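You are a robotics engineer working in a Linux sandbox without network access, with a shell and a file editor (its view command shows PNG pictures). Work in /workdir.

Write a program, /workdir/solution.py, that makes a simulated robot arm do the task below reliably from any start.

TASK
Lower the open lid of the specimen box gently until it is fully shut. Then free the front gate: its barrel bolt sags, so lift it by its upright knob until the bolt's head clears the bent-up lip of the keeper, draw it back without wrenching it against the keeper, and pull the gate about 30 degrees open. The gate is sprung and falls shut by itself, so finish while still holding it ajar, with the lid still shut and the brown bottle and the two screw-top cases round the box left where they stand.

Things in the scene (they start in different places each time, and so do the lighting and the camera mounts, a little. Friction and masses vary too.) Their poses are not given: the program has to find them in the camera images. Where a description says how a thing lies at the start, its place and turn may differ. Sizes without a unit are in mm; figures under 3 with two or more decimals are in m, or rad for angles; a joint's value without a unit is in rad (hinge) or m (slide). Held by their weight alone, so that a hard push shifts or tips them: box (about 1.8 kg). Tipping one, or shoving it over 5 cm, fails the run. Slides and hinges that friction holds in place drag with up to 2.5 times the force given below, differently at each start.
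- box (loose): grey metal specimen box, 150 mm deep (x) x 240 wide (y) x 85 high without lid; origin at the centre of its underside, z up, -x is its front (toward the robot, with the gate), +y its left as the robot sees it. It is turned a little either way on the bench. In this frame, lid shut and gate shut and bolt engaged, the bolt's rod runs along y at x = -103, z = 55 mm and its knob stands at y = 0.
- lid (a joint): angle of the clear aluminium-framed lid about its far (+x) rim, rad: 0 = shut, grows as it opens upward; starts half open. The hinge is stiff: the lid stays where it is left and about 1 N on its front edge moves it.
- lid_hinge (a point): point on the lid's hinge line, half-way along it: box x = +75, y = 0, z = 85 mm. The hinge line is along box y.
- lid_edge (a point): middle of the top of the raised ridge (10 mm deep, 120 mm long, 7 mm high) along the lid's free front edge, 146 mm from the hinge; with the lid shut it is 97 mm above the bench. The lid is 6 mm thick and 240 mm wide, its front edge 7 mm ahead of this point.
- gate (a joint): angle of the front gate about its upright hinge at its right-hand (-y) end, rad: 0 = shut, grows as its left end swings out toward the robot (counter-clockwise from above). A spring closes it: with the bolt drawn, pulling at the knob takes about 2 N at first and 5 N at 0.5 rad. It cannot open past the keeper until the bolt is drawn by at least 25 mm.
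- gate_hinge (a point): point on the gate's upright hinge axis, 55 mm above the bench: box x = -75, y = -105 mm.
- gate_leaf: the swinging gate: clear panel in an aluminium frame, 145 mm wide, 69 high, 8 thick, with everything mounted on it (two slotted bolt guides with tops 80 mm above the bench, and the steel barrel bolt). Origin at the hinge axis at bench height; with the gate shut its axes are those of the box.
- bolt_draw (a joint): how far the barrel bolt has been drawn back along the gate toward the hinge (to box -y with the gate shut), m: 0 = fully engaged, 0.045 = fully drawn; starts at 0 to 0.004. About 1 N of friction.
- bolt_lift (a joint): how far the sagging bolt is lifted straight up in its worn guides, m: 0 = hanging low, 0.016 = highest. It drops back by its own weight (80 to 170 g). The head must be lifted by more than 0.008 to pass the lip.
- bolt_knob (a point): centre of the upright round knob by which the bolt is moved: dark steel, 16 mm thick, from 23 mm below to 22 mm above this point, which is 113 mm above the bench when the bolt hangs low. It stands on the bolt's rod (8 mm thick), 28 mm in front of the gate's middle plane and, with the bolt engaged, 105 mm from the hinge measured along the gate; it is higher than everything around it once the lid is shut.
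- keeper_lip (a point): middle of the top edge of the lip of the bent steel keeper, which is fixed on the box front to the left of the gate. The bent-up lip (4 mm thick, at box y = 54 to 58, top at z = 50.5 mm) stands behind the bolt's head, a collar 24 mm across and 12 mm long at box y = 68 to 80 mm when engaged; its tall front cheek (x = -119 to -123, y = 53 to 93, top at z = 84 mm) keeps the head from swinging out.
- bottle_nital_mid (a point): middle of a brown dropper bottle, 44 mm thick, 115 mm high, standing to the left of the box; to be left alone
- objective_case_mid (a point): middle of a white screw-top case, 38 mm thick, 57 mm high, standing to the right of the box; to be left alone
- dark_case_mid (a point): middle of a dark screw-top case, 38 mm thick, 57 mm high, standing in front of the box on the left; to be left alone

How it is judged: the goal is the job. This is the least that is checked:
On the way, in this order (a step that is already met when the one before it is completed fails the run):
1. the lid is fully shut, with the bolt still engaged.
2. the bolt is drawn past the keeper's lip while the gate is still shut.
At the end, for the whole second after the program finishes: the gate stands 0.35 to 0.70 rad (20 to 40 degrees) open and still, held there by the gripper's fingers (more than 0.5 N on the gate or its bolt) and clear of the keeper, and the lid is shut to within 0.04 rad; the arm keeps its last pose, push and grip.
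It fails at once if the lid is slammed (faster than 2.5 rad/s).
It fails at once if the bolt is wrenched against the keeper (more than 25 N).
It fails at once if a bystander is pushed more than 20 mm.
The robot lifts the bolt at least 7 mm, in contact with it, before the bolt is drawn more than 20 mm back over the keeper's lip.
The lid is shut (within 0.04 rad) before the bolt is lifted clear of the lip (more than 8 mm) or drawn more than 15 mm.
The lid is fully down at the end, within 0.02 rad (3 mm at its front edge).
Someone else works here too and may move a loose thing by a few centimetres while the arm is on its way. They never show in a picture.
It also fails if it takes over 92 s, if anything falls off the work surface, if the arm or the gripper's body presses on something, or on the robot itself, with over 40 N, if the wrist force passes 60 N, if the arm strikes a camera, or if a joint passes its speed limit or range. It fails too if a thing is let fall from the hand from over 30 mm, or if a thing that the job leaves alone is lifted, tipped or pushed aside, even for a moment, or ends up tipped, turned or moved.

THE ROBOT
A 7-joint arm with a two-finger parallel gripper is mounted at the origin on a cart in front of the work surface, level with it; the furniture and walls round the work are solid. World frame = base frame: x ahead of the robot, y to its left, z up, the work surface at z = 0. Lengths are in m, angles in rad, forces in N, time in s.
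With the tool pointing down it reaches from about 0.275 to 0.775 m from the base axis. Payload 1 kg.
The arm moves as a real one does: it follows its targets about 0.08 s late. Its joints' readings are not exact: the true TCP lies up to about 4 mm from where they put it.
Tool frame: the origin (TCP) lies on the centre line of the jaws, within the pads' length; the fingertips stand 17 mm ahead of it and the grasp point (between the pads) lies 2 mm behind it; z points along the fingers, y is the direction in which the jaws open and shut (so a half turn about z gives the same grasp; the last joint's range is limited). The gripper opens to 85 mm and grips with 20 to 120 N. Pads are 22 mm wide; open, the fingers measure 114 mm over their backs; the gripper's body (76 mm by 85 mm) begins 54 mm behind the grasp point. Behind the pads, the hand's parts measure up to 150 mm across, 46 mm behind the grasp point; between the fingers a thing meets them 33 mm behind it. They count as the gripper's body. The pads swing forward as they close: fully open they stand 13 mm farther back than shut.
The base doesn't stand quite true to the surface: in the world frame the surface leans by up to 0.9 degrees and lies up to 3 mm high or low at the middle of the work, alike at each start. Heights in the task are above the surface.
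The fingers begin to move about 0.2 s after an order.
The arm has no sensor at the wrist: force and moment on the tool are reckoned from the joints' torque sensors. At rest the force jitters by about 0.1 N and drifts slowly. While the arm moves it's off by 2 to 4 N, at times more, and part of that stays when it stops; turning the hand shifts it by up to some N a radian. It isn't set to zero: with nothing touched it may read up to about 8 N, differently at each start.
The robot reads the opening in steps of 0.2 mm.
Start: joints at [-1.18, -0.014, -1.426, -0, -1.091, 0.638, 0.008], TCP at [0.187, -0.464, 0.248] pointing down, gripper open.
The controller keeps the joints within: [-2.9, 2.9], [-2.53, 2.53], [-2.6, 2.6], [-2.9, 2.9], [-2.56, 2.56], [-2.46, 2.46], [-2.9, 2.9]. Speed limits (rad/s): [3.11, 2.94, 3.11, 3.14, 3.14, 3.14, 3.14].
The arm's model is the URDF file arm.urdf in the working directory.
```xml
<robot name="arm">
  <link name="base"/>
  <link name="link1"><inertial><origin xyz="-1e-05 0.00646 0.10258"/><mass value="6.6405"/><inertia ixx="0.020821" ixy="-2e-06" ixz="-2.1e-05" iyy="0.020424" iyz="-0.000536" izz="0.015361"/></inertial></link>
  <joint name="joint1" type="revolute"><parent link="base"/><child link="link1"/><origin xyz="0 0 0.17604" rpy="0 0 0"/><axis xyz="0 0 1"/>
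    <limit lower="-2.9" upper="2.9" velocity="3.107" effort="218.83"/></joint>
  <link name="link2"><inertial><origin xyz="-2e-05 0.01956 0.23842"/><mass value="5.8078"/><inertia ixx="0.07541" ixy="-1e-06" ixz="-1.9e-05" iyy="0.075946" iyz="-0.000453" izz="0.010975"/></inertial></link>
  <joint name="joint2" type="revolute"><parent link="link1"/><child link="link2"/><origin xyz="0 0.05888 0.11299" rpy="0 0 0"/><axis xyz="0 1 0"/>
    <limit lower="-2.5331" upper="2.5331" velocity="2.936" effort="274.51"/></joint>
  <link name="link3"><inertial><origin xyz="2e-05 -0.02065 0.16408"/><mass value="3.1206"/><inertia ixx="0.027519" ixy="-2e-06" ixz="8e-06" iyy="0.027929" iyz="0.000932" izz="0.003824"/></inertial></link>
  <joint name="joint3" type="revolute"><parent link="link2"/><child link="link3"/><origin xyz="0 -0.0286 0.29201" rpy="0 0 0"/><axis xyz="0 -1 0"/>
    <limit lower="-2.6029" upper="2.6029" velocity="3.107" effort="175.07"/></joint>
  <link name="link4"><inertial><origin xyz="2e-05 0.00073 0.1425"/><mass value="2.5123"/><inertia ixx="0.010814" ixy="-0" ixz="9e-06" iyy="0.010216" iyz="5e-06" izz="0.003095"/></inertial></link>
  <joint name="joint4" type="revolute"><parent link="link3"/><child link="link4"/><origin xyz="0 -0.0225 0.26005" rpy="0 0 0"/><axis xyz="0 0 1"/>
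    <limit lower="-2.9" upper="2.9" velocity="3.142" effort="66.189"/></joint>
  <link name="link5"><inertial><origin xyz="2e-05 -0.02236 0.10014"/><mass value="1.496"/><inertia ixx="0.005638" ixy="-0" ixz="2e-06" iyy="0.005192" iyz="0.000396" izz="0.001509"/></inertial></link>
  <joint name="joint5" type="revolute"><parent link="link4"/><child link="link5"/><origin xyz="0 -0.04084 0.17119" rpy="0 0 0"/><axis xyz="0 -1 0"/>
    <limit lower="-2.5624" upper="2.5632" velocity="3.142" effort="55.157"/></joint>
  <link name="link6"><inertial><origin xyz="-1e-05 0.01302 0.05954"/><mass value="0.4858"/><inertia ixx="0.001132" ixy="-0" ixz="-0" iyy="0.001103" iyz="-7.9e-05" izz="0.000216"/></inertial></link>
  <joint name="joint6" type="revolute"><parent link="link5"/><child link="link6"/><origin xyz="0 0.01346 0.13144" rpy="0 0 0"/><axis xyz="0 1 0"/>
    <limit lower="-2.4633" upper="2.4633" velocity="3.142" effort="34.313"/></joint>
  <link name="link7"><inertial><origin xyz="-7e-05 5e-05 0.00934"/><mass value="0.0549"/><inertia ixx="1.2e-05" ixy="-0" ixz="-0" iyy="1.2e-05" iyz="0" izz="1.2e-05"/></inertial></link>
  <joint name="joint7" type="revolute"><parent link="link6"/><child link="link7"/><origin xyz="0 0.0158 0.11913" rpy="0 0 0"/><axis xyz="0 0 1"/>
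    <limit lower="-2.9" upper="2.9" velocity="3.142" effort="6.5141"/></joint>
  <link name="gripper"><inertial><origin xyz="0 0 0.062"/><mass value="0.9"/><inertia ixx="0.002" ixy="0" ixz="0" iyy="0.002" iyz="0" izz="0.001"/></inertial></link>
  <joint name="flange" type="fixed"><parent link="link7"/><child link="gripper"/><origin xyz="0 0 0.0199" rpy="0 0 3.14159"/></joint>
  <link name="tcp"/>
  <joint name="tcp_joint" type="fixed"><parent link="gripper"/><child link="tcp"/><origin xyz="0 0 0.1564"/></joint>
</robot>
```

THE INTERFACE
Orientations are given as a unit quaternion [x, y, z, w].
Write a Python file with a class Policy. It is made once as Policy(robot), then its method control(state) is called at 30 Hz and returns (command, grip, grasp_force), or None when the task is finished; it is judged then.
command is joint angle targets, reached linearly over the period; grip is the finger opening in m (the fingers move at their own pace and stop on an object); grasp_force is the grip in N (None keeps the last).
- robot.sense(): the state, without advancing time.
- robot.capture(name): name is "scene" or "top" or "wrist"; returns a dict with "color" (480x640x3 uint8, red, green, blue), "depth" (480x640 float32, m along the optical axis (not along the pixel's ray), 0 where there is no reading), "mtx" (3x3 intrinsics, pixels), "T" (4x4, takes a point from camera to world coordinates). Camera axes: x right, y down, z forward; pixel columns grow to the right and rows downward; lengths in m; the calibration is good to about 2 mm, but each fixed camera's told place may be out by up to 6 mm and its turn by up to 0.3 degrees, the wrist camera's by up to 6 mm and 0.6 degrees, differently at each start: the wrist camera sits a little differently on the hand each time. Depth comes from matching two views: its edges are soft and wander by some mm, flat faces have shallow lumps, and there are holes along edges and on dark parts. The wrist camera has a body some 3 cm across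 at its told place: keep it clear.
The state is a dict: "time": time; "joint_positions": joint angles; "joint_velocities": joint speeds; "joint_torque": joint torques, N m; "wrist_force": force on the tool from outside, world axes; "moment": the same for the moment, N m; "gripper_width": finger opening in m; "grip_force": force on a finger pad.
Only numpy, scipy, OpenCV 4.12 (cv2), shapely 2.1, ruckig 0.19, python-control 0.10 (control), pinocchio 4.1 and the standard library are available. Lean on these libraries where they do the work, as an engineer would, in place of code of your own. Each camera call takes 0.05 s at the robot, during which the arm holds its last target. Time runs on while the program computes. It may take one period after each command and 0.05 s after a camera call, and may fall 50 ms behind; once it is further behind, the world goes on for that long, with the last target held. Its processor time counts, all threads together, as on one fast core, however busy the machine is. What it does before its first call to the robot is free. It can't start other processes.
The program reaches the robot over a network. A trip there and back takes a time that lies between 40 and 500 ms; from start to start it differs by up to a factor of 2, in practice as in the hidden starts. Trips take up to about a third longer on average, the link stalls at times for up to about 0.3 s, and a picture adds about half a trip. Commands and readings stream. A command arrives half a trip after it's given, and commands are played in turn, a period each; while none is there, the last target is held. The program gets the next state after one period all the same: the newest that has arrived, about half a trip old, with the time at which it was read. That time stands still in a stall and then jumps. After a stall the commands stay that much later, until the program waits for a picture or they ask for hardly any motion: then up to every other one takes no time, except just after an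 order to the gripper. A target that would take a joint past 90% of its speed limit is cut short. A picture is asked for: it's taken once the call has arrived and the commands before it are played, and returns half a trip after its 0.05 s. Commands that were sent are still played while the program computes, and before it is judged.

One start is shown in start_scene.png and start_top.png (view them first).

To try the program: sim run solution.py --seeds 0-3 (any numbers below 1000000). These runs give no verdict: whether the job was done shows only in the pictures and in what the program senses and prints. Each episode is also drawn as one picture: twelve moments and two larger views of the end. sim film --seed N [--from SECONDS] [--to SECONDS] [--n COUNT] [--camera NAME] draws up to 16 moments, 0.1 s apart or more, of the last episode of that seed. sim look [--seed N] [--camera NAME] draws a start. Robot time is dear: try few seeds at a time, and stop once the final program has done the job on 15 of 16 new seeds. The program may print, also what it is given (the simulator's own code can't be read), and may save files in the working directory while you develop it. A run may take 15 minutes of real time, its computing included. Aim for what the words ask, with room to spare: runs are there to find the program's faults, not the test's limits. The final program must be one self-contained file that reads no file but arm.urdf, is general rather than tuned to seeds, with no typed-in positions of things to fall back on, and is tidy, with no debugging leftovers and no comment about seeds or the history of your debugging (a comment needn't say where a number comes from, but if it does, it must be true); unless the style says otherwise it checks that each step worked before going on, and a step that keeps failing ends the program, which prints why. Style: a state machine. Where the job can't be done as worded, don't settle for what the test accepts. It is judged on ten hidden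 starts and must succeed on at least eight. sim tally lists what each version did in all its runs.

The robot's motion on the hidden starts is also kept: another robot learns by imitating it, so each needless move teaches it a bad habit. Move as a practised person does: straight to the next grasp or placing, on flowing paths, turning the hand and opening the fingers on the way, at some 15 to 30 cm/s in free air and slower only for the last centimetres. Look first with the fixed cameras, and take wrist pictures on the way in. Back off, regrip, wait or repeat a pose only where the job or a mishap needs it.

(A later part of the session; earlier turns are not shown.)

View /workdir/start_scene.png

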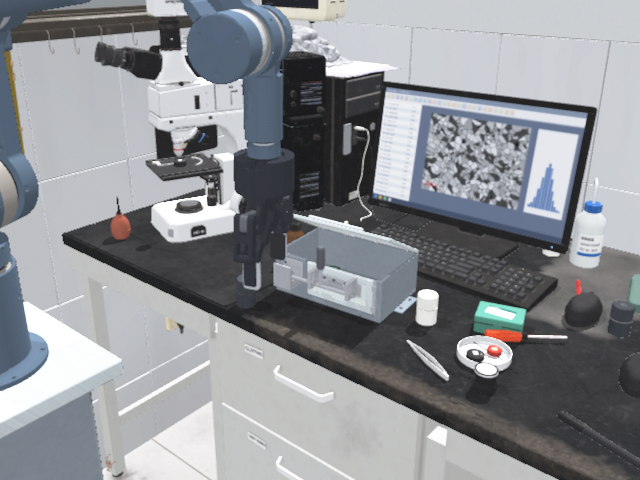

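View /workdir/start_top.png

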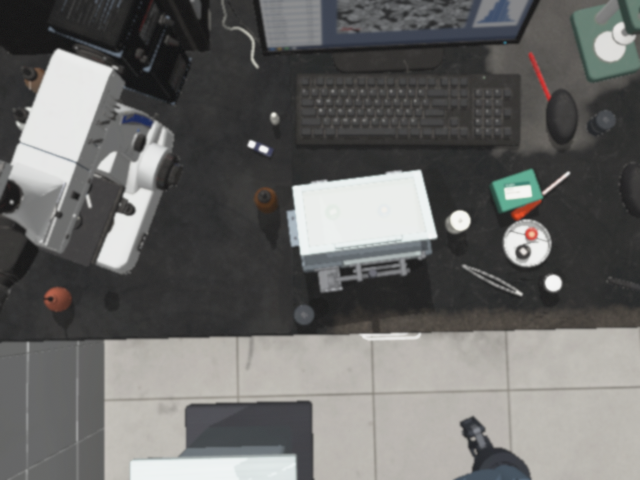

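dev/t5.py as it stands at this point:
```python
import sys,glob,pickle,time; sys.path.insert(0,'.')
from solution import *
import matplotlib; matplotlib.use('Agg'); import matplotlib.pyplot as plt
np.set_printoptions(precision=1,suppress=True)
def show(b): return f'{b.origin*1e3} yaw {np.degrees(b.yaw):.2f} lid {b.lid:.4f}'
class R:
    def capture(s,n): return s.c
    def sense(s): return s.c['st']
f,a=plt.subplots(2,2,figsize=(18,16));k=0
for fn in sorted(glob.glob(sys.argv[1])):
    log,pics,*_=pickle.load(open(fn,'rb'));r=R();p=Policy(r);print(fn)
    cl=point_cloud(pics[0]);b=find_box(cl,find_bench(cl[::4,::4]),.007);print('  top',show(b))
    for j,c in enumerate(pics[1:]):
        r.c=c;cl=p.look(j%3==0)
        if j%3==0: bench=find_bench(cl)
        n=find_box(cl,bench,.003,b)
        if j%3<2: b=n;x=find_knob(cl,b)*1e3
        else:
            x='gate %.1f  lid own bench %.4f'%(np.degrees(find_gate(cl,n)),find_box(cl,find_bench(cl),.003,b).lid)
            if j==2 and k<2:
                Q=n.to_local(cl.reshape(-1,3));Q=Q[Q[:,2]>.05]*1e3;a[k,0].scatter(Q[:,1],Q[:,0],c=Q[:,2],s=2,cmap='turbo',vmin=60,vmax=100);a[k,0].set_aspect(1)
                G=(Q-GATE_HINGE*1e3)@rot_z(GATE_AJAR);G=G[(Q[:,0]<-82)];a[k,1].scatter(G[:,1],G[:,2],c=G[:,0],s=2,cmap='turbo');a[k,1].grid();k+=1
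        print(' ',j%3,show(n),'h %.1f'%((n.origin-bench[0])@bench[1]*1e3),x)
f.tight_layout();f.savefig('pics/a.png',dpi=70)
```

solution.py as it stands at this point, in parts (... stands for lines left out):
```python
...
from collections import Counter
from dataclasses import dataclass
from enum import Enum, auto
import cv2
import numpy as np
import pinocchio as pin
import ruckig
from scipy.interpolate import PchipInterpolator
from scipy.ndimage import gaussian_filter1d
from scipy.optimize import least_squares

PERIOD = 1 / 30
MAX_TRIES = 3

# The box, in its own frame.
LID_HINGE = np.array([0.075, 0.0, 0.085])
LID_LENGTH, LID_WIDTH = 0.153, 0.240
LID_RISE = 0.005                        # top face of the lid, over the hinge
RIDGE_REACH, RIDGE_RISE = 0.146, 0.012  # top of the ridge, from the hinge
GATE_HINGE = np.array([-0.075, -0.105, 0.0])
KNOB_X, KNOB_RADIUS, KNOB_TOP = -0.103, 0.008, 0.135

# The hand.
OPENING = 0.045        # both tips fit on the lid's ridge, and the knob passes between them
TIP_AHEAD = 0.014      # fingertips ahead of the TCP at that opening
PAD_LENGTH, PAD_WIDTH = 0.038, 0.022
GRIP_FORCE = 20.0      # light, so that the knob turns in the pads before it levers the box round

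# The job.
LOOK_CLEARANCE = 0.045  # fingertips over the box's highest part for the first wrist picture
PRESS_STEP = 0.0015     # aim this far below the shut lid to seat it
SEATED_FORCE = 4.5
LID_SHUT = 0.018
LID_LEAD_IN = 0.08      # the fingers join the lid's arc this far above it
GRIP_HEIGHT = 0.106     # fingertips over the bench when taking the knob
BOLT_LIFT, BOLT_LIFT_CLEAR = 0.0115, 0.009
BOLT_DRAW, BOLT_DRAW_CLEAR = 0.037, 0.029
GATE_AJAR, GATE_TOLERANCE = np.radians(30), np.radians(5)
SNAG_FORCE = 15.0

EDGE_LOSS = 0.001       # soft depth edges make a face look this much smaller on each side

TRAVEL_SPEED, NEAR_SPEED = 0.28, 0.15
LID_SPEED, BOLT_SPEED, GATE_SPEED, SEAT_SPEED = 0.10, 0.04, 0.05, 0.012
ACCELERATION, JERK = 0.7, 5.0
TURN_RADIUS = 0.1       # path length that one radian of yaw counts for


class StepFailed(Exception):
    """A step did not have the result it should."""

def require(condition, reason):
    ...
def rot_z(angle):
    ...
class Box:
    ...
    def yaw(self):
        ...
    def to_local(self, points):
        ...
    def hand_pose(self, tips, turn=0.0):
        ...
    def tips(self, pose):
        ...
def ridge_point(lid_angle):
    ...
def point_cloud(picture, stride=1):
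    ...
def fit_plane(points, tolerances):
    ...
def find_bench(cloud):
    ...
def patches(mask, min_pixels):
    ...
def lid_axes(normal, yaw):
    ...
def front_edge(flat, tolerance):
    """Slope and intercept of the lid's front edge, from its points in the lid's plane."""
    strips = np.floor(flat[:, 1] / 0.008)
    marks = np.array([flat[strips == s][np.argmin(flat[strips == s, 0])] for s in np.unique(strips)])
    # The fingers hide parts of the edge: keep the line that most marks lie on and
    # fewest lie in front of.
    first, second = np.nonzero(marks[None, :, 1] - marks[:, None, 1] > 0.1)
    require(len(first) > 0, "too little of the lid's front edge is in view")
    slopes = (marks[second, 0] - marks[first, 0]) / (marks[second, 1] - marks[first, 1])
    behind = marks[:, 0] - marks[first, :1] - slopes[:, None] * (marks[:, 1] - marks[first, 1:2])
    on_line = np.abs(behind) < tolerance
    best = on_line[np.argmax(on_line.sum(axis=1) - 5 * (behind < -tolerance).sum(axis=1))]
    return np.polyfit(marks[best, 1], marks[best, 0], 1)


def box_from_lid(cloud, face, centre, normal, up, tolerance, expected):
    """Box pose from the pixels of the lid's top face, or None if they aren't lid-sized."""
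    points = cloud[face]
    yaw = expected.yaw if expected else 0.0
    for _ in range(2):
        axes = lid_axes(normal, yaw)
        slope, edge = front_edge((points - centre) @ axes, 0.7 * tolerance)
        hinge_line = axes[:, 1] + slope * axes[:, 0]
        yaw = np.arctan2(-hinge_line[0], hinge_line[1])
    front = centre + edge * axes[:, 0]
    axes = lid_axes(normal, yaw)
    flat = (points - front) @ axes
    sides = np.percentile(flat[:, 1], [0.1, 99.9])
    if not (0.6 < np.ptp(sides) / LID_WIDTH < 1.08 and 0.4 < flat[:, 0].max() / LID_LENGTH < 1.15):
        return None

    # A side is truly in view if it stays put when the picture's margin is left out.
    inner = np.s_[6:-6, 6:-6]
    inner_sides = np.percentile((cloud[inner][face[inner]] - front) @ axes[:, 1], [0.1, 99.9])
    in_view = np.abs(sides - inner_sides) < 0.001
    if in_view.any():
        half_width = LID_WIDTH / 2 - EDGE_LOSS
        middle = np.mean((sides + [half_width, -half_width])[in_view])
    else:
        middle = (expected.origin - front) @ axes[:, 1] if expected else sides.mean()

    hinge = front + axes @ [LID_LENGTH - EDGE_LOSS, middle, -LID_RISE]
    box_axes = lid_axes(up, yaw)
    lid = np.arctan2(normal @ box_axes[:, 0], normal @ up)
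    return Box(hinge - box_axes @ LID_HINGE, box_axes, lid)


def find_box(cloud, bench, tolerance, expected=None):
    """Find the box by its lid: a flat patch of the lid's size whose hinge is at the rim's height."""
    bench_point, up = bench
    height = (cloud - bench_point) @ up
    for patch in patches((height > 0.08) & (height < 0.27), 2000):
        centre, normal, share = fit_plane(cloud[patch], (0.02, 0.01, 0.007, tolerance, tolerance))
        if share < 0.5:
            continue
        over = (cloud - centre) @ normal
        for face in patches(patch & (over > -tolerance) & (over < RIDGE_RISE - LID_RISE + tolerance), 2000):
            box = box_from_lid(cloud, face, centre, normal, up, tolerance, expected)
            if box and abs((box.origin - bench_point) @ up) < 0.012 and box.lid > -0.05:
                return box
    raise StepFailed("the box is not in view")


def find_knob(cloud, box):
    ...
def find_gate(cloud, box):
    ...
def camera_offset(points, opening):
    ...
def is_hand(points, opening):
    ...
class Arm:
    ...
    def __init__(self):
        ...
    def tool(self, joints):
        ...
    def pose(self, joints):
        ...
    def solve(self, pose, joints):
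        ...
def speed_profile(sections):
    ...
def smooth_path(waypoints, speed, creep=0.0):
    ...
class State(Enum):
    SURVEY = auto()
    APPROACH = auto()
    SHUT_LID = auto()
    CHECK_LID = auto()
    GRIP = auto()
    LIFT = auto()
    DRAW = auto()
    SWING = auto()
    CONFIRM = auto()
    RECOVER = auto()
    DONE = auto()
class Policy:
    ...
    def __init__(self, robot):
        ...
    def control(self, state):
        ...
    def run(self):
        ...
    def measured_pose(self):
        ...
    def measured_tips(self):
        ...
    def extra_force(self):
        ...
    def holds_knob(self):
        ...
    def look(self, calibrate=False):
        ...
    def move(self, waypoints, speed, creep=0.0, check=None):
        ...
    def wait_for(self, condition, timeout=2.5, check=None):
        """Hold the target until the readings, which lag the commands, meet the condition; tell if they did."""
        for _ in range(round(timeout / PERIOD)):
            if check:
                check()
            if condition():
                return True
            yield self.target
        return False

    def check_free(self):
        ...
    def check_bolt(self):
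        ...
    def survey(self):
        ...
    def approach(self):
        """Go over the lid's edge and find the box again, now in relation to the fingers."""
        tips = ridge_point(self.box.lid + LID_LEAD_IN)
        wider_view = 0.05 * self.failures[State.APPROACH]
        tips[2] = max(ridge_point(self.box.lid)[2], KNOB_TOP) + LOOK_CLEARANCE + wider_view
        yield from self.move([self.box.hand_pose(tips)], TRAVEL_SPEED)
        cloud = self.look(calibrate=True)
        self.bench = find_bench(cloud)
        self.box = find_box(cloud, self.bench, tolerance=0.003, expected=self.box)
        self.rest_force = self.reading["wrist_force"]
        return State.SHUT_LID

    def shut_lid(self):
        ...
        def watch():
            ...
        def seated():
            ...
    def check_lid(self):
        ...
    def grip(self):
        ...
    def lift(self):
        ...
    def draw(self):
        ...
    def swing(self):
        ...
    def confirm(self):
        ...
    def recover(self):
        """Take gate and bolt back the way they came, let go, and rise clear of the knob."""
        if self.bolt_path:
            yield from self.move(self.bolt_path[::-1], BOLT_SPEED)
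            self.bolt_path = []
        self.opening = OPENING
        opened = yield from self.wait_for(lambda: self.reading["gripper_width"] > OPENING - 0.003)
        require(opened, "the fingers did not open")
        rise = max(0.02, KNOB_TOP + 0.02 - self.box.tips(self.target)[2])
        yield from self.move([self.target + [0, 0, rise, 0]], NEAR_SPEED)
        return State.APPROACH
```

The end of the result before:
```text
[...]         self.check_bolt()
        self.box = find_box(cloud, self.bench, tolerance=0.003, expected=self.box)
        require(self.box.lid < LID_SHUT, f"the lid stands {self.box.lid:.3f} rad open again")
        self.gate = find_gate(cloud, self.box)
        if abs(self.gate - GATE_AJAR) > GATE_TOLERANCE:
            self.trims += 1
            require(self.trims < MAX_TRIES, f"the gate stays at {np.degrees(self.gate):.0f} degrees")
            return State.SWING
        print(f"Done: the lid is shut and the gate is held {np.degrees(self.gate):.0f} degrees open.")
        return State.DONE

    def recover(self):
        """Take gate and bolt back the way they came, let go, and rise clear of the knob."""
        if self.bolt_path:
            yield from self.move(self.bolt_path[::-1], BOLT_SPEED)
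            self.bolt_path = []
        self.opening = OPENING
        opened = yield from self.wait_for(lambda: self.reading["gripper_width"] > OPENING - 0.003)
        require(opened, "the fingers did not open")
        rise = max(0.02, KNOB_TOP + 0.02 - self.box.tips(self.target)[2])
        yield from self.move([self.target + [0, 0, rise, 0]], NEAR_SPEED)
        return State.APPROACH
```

```bash
cd /workdir; python - <<'E'
s=open('solution.py').read()
def rep(a,b):
    global s
    assert s.count(a)==1,a
    s=s.replace(a,b)
rep('''    require(len(first) > 0, "too little of the lid's front edge is in view")
''','')
rep("marks[:, None, 1] > 0.1)","marks[:, None, 1] > 0.4 * np.ptp(marks[:, 1]))")
rep('''    yaw = expected.yaw if expected else 0.0
''','''    if np.ptp(points[:, 1]) < LID_WIDTH / 2:
        return None
    yaw = expected.yaw if expected else 0.0
''')
rep("@ up) < 0.012 and","@ up) < 0.02 and")
rep("    if creep:\n","    if 0.0 < creep < knots[-1] / 2:\n")
rep('''        if self.bolt_path:
            yield from self.move(self.bolt_path[::-1], BOLT_SPEED)
            self.bolt_path = []
''','''        if self.bolt_path and self.holds_knob():
            yield from self.move(self.bolt_path[::-1], BOLT_SPEED)
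        self.bolt_path = []
''')
rep('''SEATED_FORCE = 4.5
LID_SHUT = 0.018
''','''SEATED_FORCE = 4.5      # rise in force that tells the lid is on the rim
LID_SHUT = 0.018        # largest lid angle in a picture that counts as shut
''')
rep("SNAG_FORCE = 15.0\n\nEDGE_LOSS","SNAG_FORCE = 15.0       # more than any free hinge or slide resists with\nEDGE_LOSS")
rep("side\n\nTRAVEL_SPEED","side\n\n# The pace.\nTRAVEL_SPEED")
rep('''"""Hold the target until the readings, which lag the commands, meet the condition; tell if they did."""''','''"""Hold the target until the lagging readings meet the condition; tell whether they did."""''')
open('solution.py','w').write(s)
E
python dev/t5.py 'data/old/r5819*' ; sim run solution.py --seeds 100-107
```

```text
data/old/r5819_1480.pkl
  top [ 583.9 -148.1   -2.6] yaw 17.36 lid 0.6615
  0 [ 583.6 -151.6    2.2] yaw 16.33 lid 0.6585 h 1.4 [-102.9   -0.7]
  1 [ 583.3 -151.1    1.1] yaw 16.41 lid 0.0067 h 0.3 [-102.8   -1.8]
  2 [ 583.3 -154.3    0.7] yaw 18.29 lid 0.0068 h -0.0 gate 26.6  lid own bench 0.0012
seed 100: ran (14.47 s, 0.07 s of it while the program computed)
  peaks (forces smoothed over 0.04 s; joint_speed as a share of its limit): {'wrist_N': 14.24, 'joint_speed': 0.19}
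  printed:
    Done: the lid is shut and the gate is held 28 degrees open.
seed 101: ran (14.19 s, 0.1 s of it while the program computed)
  peaks (forces smoothed over 0.04 s; joint_speed as a share of its limit): {'wrist_N': 11.54, 'joint_speed': 0.18}
  printed:
    Done: the lid is shut and the gate is held 27 degrees open.
seed 102: ran (15.34 s, 0.05 s of it while the program computed)
  peaks (forces smoothed over 0.04 s; joint_speed as a share of its limit): {'wrist_N': 14.68, 'joint_speed': 0.18}
  printed:
    Done: the lid is shut and the gate is held 28 degrees open.
seed 103: ran (17.2 s, 0.05 s of it while the program computed)
  peaks (forces smoothed over 0.04 s; joint_speed as a share of its limit): {'wrist_N': 11.78, 'joint_speed': 0.17}
  printed:
    Done: the lid is shut and the gate is held 28 degrees open.
seed 104: ran (14.66 s, 0.07 s of it while the program computed)
  peaks (forces smoothed over 0.04 s; joint_speed as a share of its limit): {'wrist_N': 17.41, 'joint_speed': 0.18}
  printed:
    Done: the lid is shut and the gate is held 27 degrees open.
seed 105: ran (14.93 s, 0.07 s of it while the program computed)
  peaks (forces smoothed over 0.04 s; joint_speed as a share of its limit): {'wrist_N': 15.09, 'joint_speed': 0.18}
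  printed:
    Done: the lid is shut and the gate is held 27 degrees open.
seed 106: ran (44.27 s, 0.23 s of it while the program computed)
  peaks (forces smoothed over 0.04 s; joint_speed as a share of its limit): {'wrist_N': 14.34, 'joint_speed': 0.18}
  printed:
    13.2 s: CONFIRM failed: the lid stands 0.019 rad open again
    27.9 s: CONFIRM failed: the lid stands 0.019 rad open again
    42.8 s: CONFIRM failed: the lid stands 0.020 rad open again
    Giving up: CONFIRM failed 3 times, last because the lid stands 0.020 rad open again.
seed 107: ran (14.32 s, 0.05 s of it while the program computed)
  peaks (forces smoothed over 0.04 s; joint_speed as a share of its limit): {'wrist_N': 13.18, 'joint_speed': 0.18}
  printed:
    Done: the lid is shut and the gate is held 27 degrees open.
seed 100 drawn, picture: /workdir/pics/film_31_100.png
seed 101 drawn, picture: /workdir/pics/film_31_101.png
seed 102 drawn, picture: /workdir/pics/film_31_102.png
seed 103 drawn, picture: /workdir/pics/film_31_103.png
seed 104 drawn, picture: /workdir/pics/film_31_104.png
seed 105 drawn, picture: /workdir/pics/film_31_105.png
seed 106 drawn, picture: /workdir/pics/film_31_106.png
seed 107 drawn, picture: /workdir/pics/film_31_107.png
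8 run
```

```bash
cd /workdir; mv data/r*.pkl data/old; (sed 's/^MAX_TRIES = 3/MAX_TRIES = 1/' solution.py; cat dev/wrap.py) > dev/logged.py; sim run dev/logged.py --seeds 106; python dev/t5.py 'data/r*'
cat > dev/t8.py <<'E'
import sys,glob,pickle,time; sys.path.insert(0,'.')
from solution import *
np.set_printoptions(precision=1,suppress=True,linewidth=200)
class R:
    def capture(s,n): return s.c
    def sense(s): return s.c['st']
for fn in sorted(glob.glob('data/old/r*'))+glob.glob('data/r*'):
    log,pics,*_=pickle.load(open(fn,'rb'));r=R();p=Policy(r);b=None;out=[]
    for j,c in enumerate(pics[1:4]):
        r.c=c;cl=p.look(j==0)
        if j==0: bench=find_bench(cl)
        b=find_box(cl,bench,.003,b)
        if j==0: b0=b;continue
        Q=b.to_local(cl[np.isfinite(cl[...,2])]);m=(Q[:,0]>-.055)&(abs(Q[:,1])<.095)&(abs(Q[:,2]-.09)<.004);n=fit_plane(Q[m],(.003,.003))[1]
        rid=(Q[:,0]>-.074)&(Q[:,0]<-.067)&(abs(Q[:,1])<.05)&(Q[:,2]>.09)&(Q[:,2]<.105)
        W=Q[rid]@b.axes.T+b.origin
        try: own=find_box(cl,find_bench(cl),.003,b).lid*1e3
        except StepFailed: own=np.nan
        out+=[b.lid*1e3,n[0]*1e3,own,(abs(cl[...,2])<.02).sum(),np.median((W-bench[0])@bench[1])*1e3]
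    print(fn[-14:],np.array(out),bench[1][:2]*1e3)
E
python dev/t8.py
```

```text
seed 106: ran (14.72 s, 0.17 s of it while the program computed)
  peaks (forces smoothed over 0.04 s; joint_speed as a share of its limit): {'wrist_N': 8.12, 'joint_speed': 0.18}
  printed:
    SURVEY [ 583.  -327.6   -6.3] yaw 1.38 lid 0.8437  
    APPROACH [ 584.4 -325.3   -1.2] yaw 1.18 lid 0.8318 [ 0.1  1.4 -1.4] 
    CHECK_LID [ 584.  -325.3   -2.8] yaw 1.40 lid 0.0040  [-102.5   -0.3]
    Done: the lid is shut and the gate is held 29 degrees open.
    CONFIRM [ 585.5 -326.1   -4.7] yaw 1.61 lid 0.0174  
    5830_3276 SURVEY 0.0 APPROACH 0.6 SHUT_LID 3.3 CHECK_LID 6.3 GRIP 7.4 LIFT 8.5 DRAW 9.6 SWING 11.0 CONFIRM 12.7 end 12.7
seed 106 drawn, picture: /workdir/pics/film_32_106.png
1 run
data/r5830_3276.pkl
  top [ 583.  -327.6   -6.3] yaw 1.38 lid 0.8437
  0 [ 584.4 -325.3   -1.2] yaw 1.18 lid 0.8318 h 0.2 [-102.6   -0.2]
  1 [ 584.  -325.3   -2.8] yaw 1.40 lid 0.0040 h -1.3 [-102.5   -0.3]
  2 [ 585.5 -326.1   -4.7] yaw 1.61 lid 0.0174 h -3.2 gate 29.2  lid own bench 0.0027
r5568_1520.pkl [    9.      2.7    11.2  8119.     97.6     6.9    -0.2     0.5 18561.     97.8] [-12.4  -6.5]
r5614_2077.pkl [    9.4     3.     11.2  6467.     97.7     6.9     4.3     3.4 16366.     97.6] [ -8.1 -17.8]
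r5663_1337.pkl [    5.6    -0.7     8.2  6982.     98.3    -0.5    -0.5     2.  15808.     98.3] [ -6.3 -11.8]
r5673_2397.pkl [    6.8     0.4    10.2  7919.     97.9     7.3    -6.4     0.4 18295.     97.4] [-2.7 -4.9]
r5701_1488.pkl [    9.6     3.1    12.2  5697.     97.5     6.5     2.2     4.2 16667.     96.9] [  0.4 -19.6]
r5759_2055.pkl [    4.     -1.8     4.9  8646.     97.3     8.4     0.3     3.2 23767.     97.3] [ -7.6 -17.3]
r5777_1847.pkl [    8.5     1.6    10.9  7242.     97.8     7.1    -1.4     1.8 17774.     97.2] [ -0.6 -12.5]
r5819_1480.pkl [    6.7     0.1     8.9  7791.     98.1     6.8     1.1     1.2 18775.     97.9] [ -4.9 -17.8]
r6018_2197.pkl [    5.8    -0.9    10.8  7751.     97.8     5.2    -1.7     1.  20464.     97.4] [ -2.5 -15.9]
r6022_2230.pkl [    2.5    -3.      3.8  7607.     97.5     1.6    -3.3     1.9 21618.     97.7] [-11.6 -12.7]
r6158_2405.pkl [    6.2    -0.6    13.5  7141.     97.2     8.9    -5.      1.  20252.     96.7] [ -2.9 -11. ]
r6173_1869.pkl [    6.6     0.8     8.8  9408.     97.7     4.3    -3.5     4.8 22822.     97.2] [-5.4 -7.6]
r6214_2176.pkl [    8.3     1.4     9.  10409.     97.8     4.8     0.1     0.7 24623.     97.5] [ -4.7 -15.7]
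r5830_3276.pkl [    4.     -1.9    11.6  8694.     96.1    17.4     1.      2.7 20247.     96.1] [ -4.1 -17.7]
```

```bash
cd /workdir; python - <<'E'
s=open('solution.py').read()
def rep(a,b):
    global s
    assert s.count(a)==1,a
    s=s.replace(a,b)
rep('''    lid = np.arctan2(normal @ box_axes[:, 0], normal @ up)
''','''    # The frame stands proud and would tilt a partial view, so the angle comes from the pane alone.
    pane = np.all(np.abs(flat[:, :2] - [LID_LENGTH / 2, middle]) < PANE_HALF_SIZE, axis=1)
    if pane.sum() < 500:
        return None
    pane_normal = fit_plane(points[pane], (tolerance, tolerance))[1]
    lid = np.arctan2(pane_normal @ box_axes[:, 0], pane_normal @ up)
''')
rep("LID_RISE = 0.005  ","PANE_HALF_SIZE = (0.054, 0.095)         # the part of the lid well inside its frame\nLID_RISE = 0.005  ")
rep("LID_SHUT = 0.018","LID_SHUT = 0.014")
open('solution.py','w').write(s)
E
python dev/t8.py | cut -c1-95; python dev/t5.py 'data/old/r6[01]*' | grep -E "top|^  0"; sim run solution.py --seeds 200-207
```

```text
r5568_1520.pkl [    2.4     2.7     4.4  8119.     97.6    -0.4    -0.2    -2.9 18561.     97.8
r5614_2077.pkl [    3.      3.      4.8  6467.     97.7     3.9     4.3    -1.2 16366.     97.6
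r5663_1337.pkl [   -0.7    -0.7     1.8  6982.     98.3    -0.1    -0.5    -1.1 15808.     98.3
r5673_2397.pkl [    0.9     0.4     4.4  7919.     97.9    -6.5    -6.4    -8.9 18295.     97.4
r5701_1488.pkl [    2.7     3.1     5.1  5697.     97.5     2.5     2.2    -0.1 16667.     96.9
r5759_2055.pkl [   -1.5    -1.8    -1.5  8646.     97.3     0.5     0.3    -4.8 23767.     97.3
r5777_1847.pkl [    1.3     1.6     3.7  7242.     97.8    -0.7    -1.4    -2.3 17774.     97.2
r5819_1480.pkl [    0.7     0.1     3.6  7791.     98.1     1.1     1.1    -3.5 18775.     97.9
r6018_2197.pkl [   -1.     -0.9     3.8  7751.     97.8    -0.5    -1.7    -3.8 20464.     97.4
r6022_2230.pkl [   -3.4    -3.     -2.2  7607.     97.5    -5.     -3.3    -6.6 21618.     97.7
r6158_2405.pkl [    0.1    -0.6     7.1  7141.     97.2    -5.4    -5.    -10.5 20252.     96.7
r6173_1869.pkl [    0.      0.8     2.6  9408.     97.7    -4.1    -3.5    -2.7 22822.     97.2
r6214_2176.pkl [    1.2     1.4     2.5 10409.     97.8     2.1     0.1    -1.8 24623.     97.5
r5830_3276.pkl [   -2.5    -1.9     4.6  8694.     96.1     0.3     1.     -5.2 20247.     96.1
  top [ 602.4 -220.2    5.9] yaw -0.62 lid 0.8384
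  0 [ 601.  -222.4    1.4] yaw -1.08 lid 0.8440 h 2.0 [-102.6   -3. ]
  0 [ 603.4 -221.2   -0.2] yaw -1.18 lid -0.0012 h 0.2 [-103.7   -4.5]
  0 [ 604.1 -220.4   -0.4] yaw -1.51 lid -0.0008 h 0.4 [-103.3   -5.7]
  top [ 602.2 -223.1   -1.5] yaw 17.03 lid 0.7547
  0 [ 596.4 -227.4    1.2] yaw 17.11 lid 0.7333 h 1.2 [-102.6   -4. ]
  top [ 580.9 -221.1   -3.2] yaw -8.83 lid 0.6894
  0 [ 582.2 -220.7    0.2] yaw -8.61 lid 0.6983 h 0.4 [-103.2   -0.2]
  0 [ 580.4 -220.7    1.9] yaw -7.36 lid -0.0106 h 0.6 [-132.7  -56.7]
  top [ 618.6 -187.     3.6] yaw 0.36 lid 0.7964
  0 [ 619.9 -189.5    2. ] yaw 0.08 lid 0.7982 h 1.6 [-102.4   -2. ]
seed 200: ran (16.32 s, 0.13 s of it while the program computed)
  peaks (forces smoothed over 0.04 s; joint_speed as a share of its limit): {'wrist_N': 14.7, 'joint_speed': 0.18}
  printed:
    Done: the lid is shut and the gate is held 27 degrees open.
seed 201: ran (14.87 s, 0.12 s of it while the program computed)
  peaks (forces smoothed over 0.04 s; joint_speed as a share of its limit): {'wrist_N': 6.54, 'joint_speed': 0.18}
  printed:
    Done: the lid is shut and the gate is held 28 degrees open.
seed 202: ran (15.01 s, 0.14 s of it while the program computed)
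  peaks (forces smoothed over 0.04 s; joint_speed as a share of its limit): {'wrist_N': 13.24, 'joint_speed': 0.18}
  printed:
    Done: the lid is shut and the gate is held 28 degrees open.
seed 203: ran (15.48 s, 0.12 s of it while the program computed)
  peaks (forces smoothed over 0.04 s; joint_speed as a share of its limit): {'wrist_N': 15.81, 'joint_speed': 0.18}
  printed:
    Done: the lid is shut and the gate is held 28 degrees open.
seed 204: ran (15.85 s, 0.07 s of it while the program computed)
  peaks (forces smoothed over 0.04 s; joint_speed as a share of its limit): {'wrist_N': 16.78, 'joint_speed': 0.19}
  printed:
    Done: the lid is shut and the gate is held 26 degrees open.
seed 205: ran (16.5 s, 0.06 s of it while the program computed)
  peaks (forces smoothed over 0.04 s; joint_speed as a share of its limit): {'wrist_N': 13.56, 'joint_speed': 0.18}
  printed:
    Done: the lid is shut and the gate is held 28 degrees open.
seed 206: ran (14.99 s, 0.11 s of it while the program computed)
  peaks (forces smoothed over 0.04 s; joint_speed as a share of its limit): {'wrist_N': 8.69, 'joint_speed': 0.18}
  printed:
    Done: the lid is shut and the gate is held 28 degrees open.
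seed 207: ran (15.57 s, 0.12 s of it while the program computed)
  peaks (forces smoothed over 0.04 s; joint_speed as a share of its limit): {'wrist_N': 9.91, 'joint_speed': 0.18}
  printed:
    Done: the lid is shut and the gate is held 28 degrees open.
seed 200 drawn, picture: /workdir/pics/film_40_200.png
seed 201 drawn, picture: /workdir/pics/film_40_201.png
seed 202 drawn, picture: /workdir/pics/film_40_202.png
seed 203 drawn, picture: /workdir/pics/film_40_203.png
seed 204 drawn, picture: /workdir/pics/film_40_204.png
seed 205 drawn, picture: /workdir/pics/film_40_205.png
seed 206 drawn, picture: /workdir/pics/film_40_206.png
seed 207 drawn, picture: /workdir/pics/film_40_207.png
8 run
```

```bash
cd /workdir; sim run solution.py --seeds 208-215 | grep -v drawn; python - <<'E'
import cv2,glob,numpy as np
F=[sorted(glob.glob(f'pics/film_*_{s}.png'))[-1] for s in range(200,216)]
I=[cv2.resize(cv2.imread(f)[675:],(660,248),interpolation=cv2.INTER_AREA) for f in F]
I+= [np.zeros_like(I[0])]*2
cv2.imwrite('pics/a.png',np.vstack([np.hstack(I[i:i+3]) for i in range(0,18,3)]))
E
sim film --seed 204 --from 3.5 --to 14 --n 16 --camera wrist; sim tally
```

View /workdir/pics/a.png

```text
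seed 208: ran (14.78 s, 0.12 s of it while the program computed)
  peaks (forces smoothed over 0.04 s; joint_speed as a share of its limit): {'wrist_N': 10.51, 'joint_speed': 0.18}
  printed:
    Done: the lid is shut and the gate is held 28 degrees open.
seed 209: ran (13.84 s, 0.13 s of it while the program computed)
  peaks (forces smoothed over 0.04 s; joint_speed as a share of its limit): {'wrist_N': 17.58, 'joint_speed': 0.19}
  printed:
    Done: the lid is shut and the gate is held 27 degrees open.
seed 210: ran (14.67 s, 0.17 s of it while the program computed)
  peaks (forces smoothed over 0.04 s; joint_speed as a share of its limit): {'wrist_N': 12.79, 'joint_speed': 0.18}
  printed:
    Done: the lid is shut and the gate is held 27 degrees open.
seed 211: ran (14.18 s, 0.16 s of it while the program computed)
  peaks (forces smoothed over 0.04 s; joint_speed as a share of its limit): {'wrist_N': 14.95, 'joint_speed': 0.18}
  printed:
    Done: the lid is shut and the gate is held 29 degrees open.
seed 212: ran (15.35 s, 0.07 s of it while the program computed)
  peaks (forces smoothed over 0.04 s; joint_speed as a share of its limit): {'wrist_N': 12.42, 'joint_speed': 0.18}
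  printed:
    Done: the lid is shut and the gate is held 28 degrees open.
seed 213: ran (16.68 s, 0.06 s of it while the program computed)
  peaks (forces smoothed over 0.04 s; joint_speed as a share of its limit): {'wrist_N': 15.24, 'joint_speed': 0.19}
  printed:
    Done: the lid is shut and the gate is held 27 degrees open.
seed 214: ran (14.78 s, 0.12 s of it while the program computed)
  peaks (forces smoothed over 0.04 s; joint_speed as a share of its limit): {'wrist_N': 10.11, 'joint_speed': 0.18}
  printed:
    Done: the lid is shut and the gate is held 28 degrees open.
seed 215: ran (16.47 s, 0.11 s of it while the program computed)
  peaks (forces smoothed over 0.04 s; joint_speed as a share of its limit): {'wrist_N': 5.92, 'joint_speed': 0.18}
  printed:
    Done: the lid is shut and the gate is held 29 degrees open.
8 run
picture: /workdir/pics/part_0_204.png
version 1, dev/grab.py: 6 runs, on seeds 0-5; peak wrist force 0 N, highest fall 0 mm, largest shift of a thing to be left alone 0 mm
version 2, dev/probe.py: 4 runs, on seeds 0-3; peak wrist force 19 N, highest fall 0 mm, largest shift of a thing to be left alone 0 mm
version 3, dev/logged.py: 4 runs, on seeds 4-7; peak wrist force 18 N, highest fall 0 mm, largest shift of a thing to be left alone 0 mm
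version 4, dev/logged.py: 4 runs, on seeds 8-11; peak wrist force 18 N, highest fall 0 mm, largest shift of a thing to be left alone 0 mm
version 5, dev/injected.py: 5 runs, on seeds 12-16; peak wrist force 17 N, highest fall 0 mm, largest shift of a thing to be left alone 0 mm
version 6, solution.py: 8 runs, on seeds 100-107; peak wrist force 17 N, highest fall 0 mm, largest shift of a thing to be left alone 0 mm
version 7, dev/logged.py: 1 runs, on seeds 106; peak wrist force 8 N, highest fall 0 mm, largest shift of a thing to be left alone 0 mm
version 8, solution.py as it stands: 16 runs, on seeds 200-215; peak wrist force 18 N, highest fall 0 mm, largest shift of a thing to be left alone 0 mm
```

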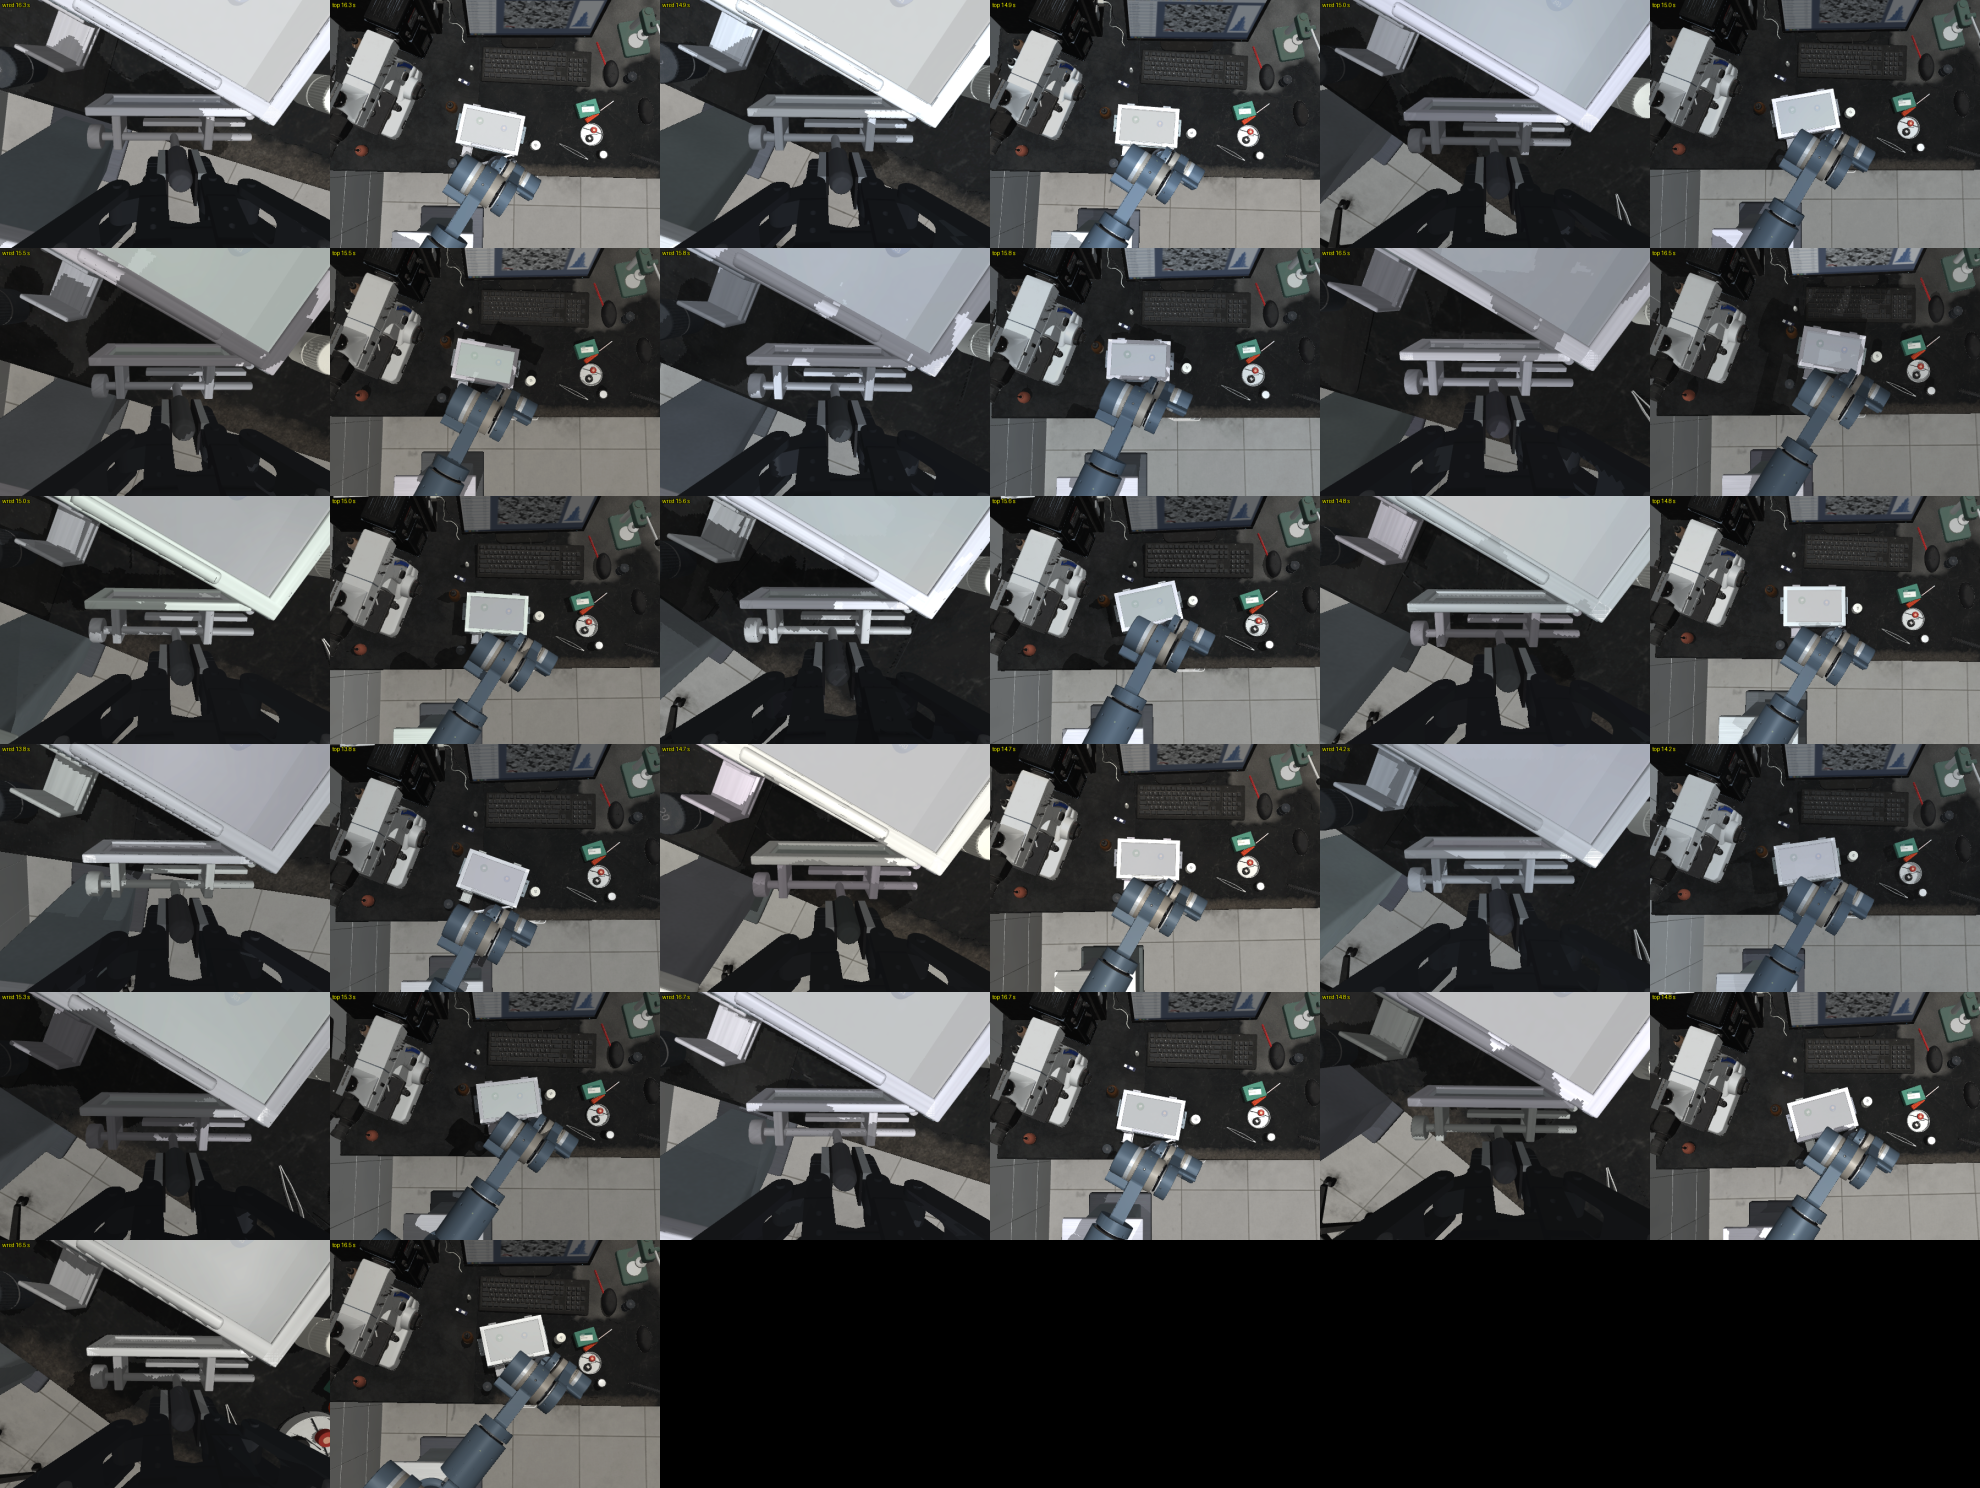

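View /workdir/pics/part_0_204.png

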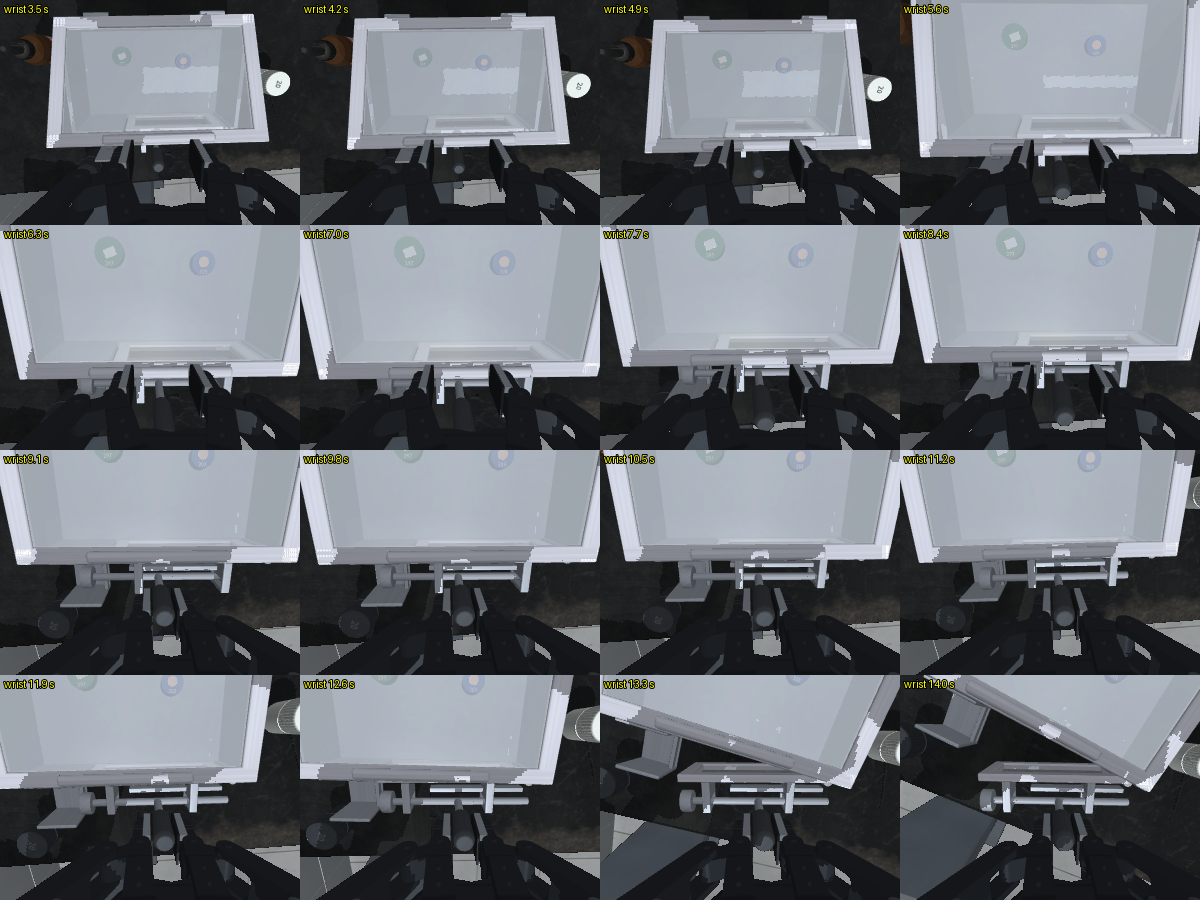

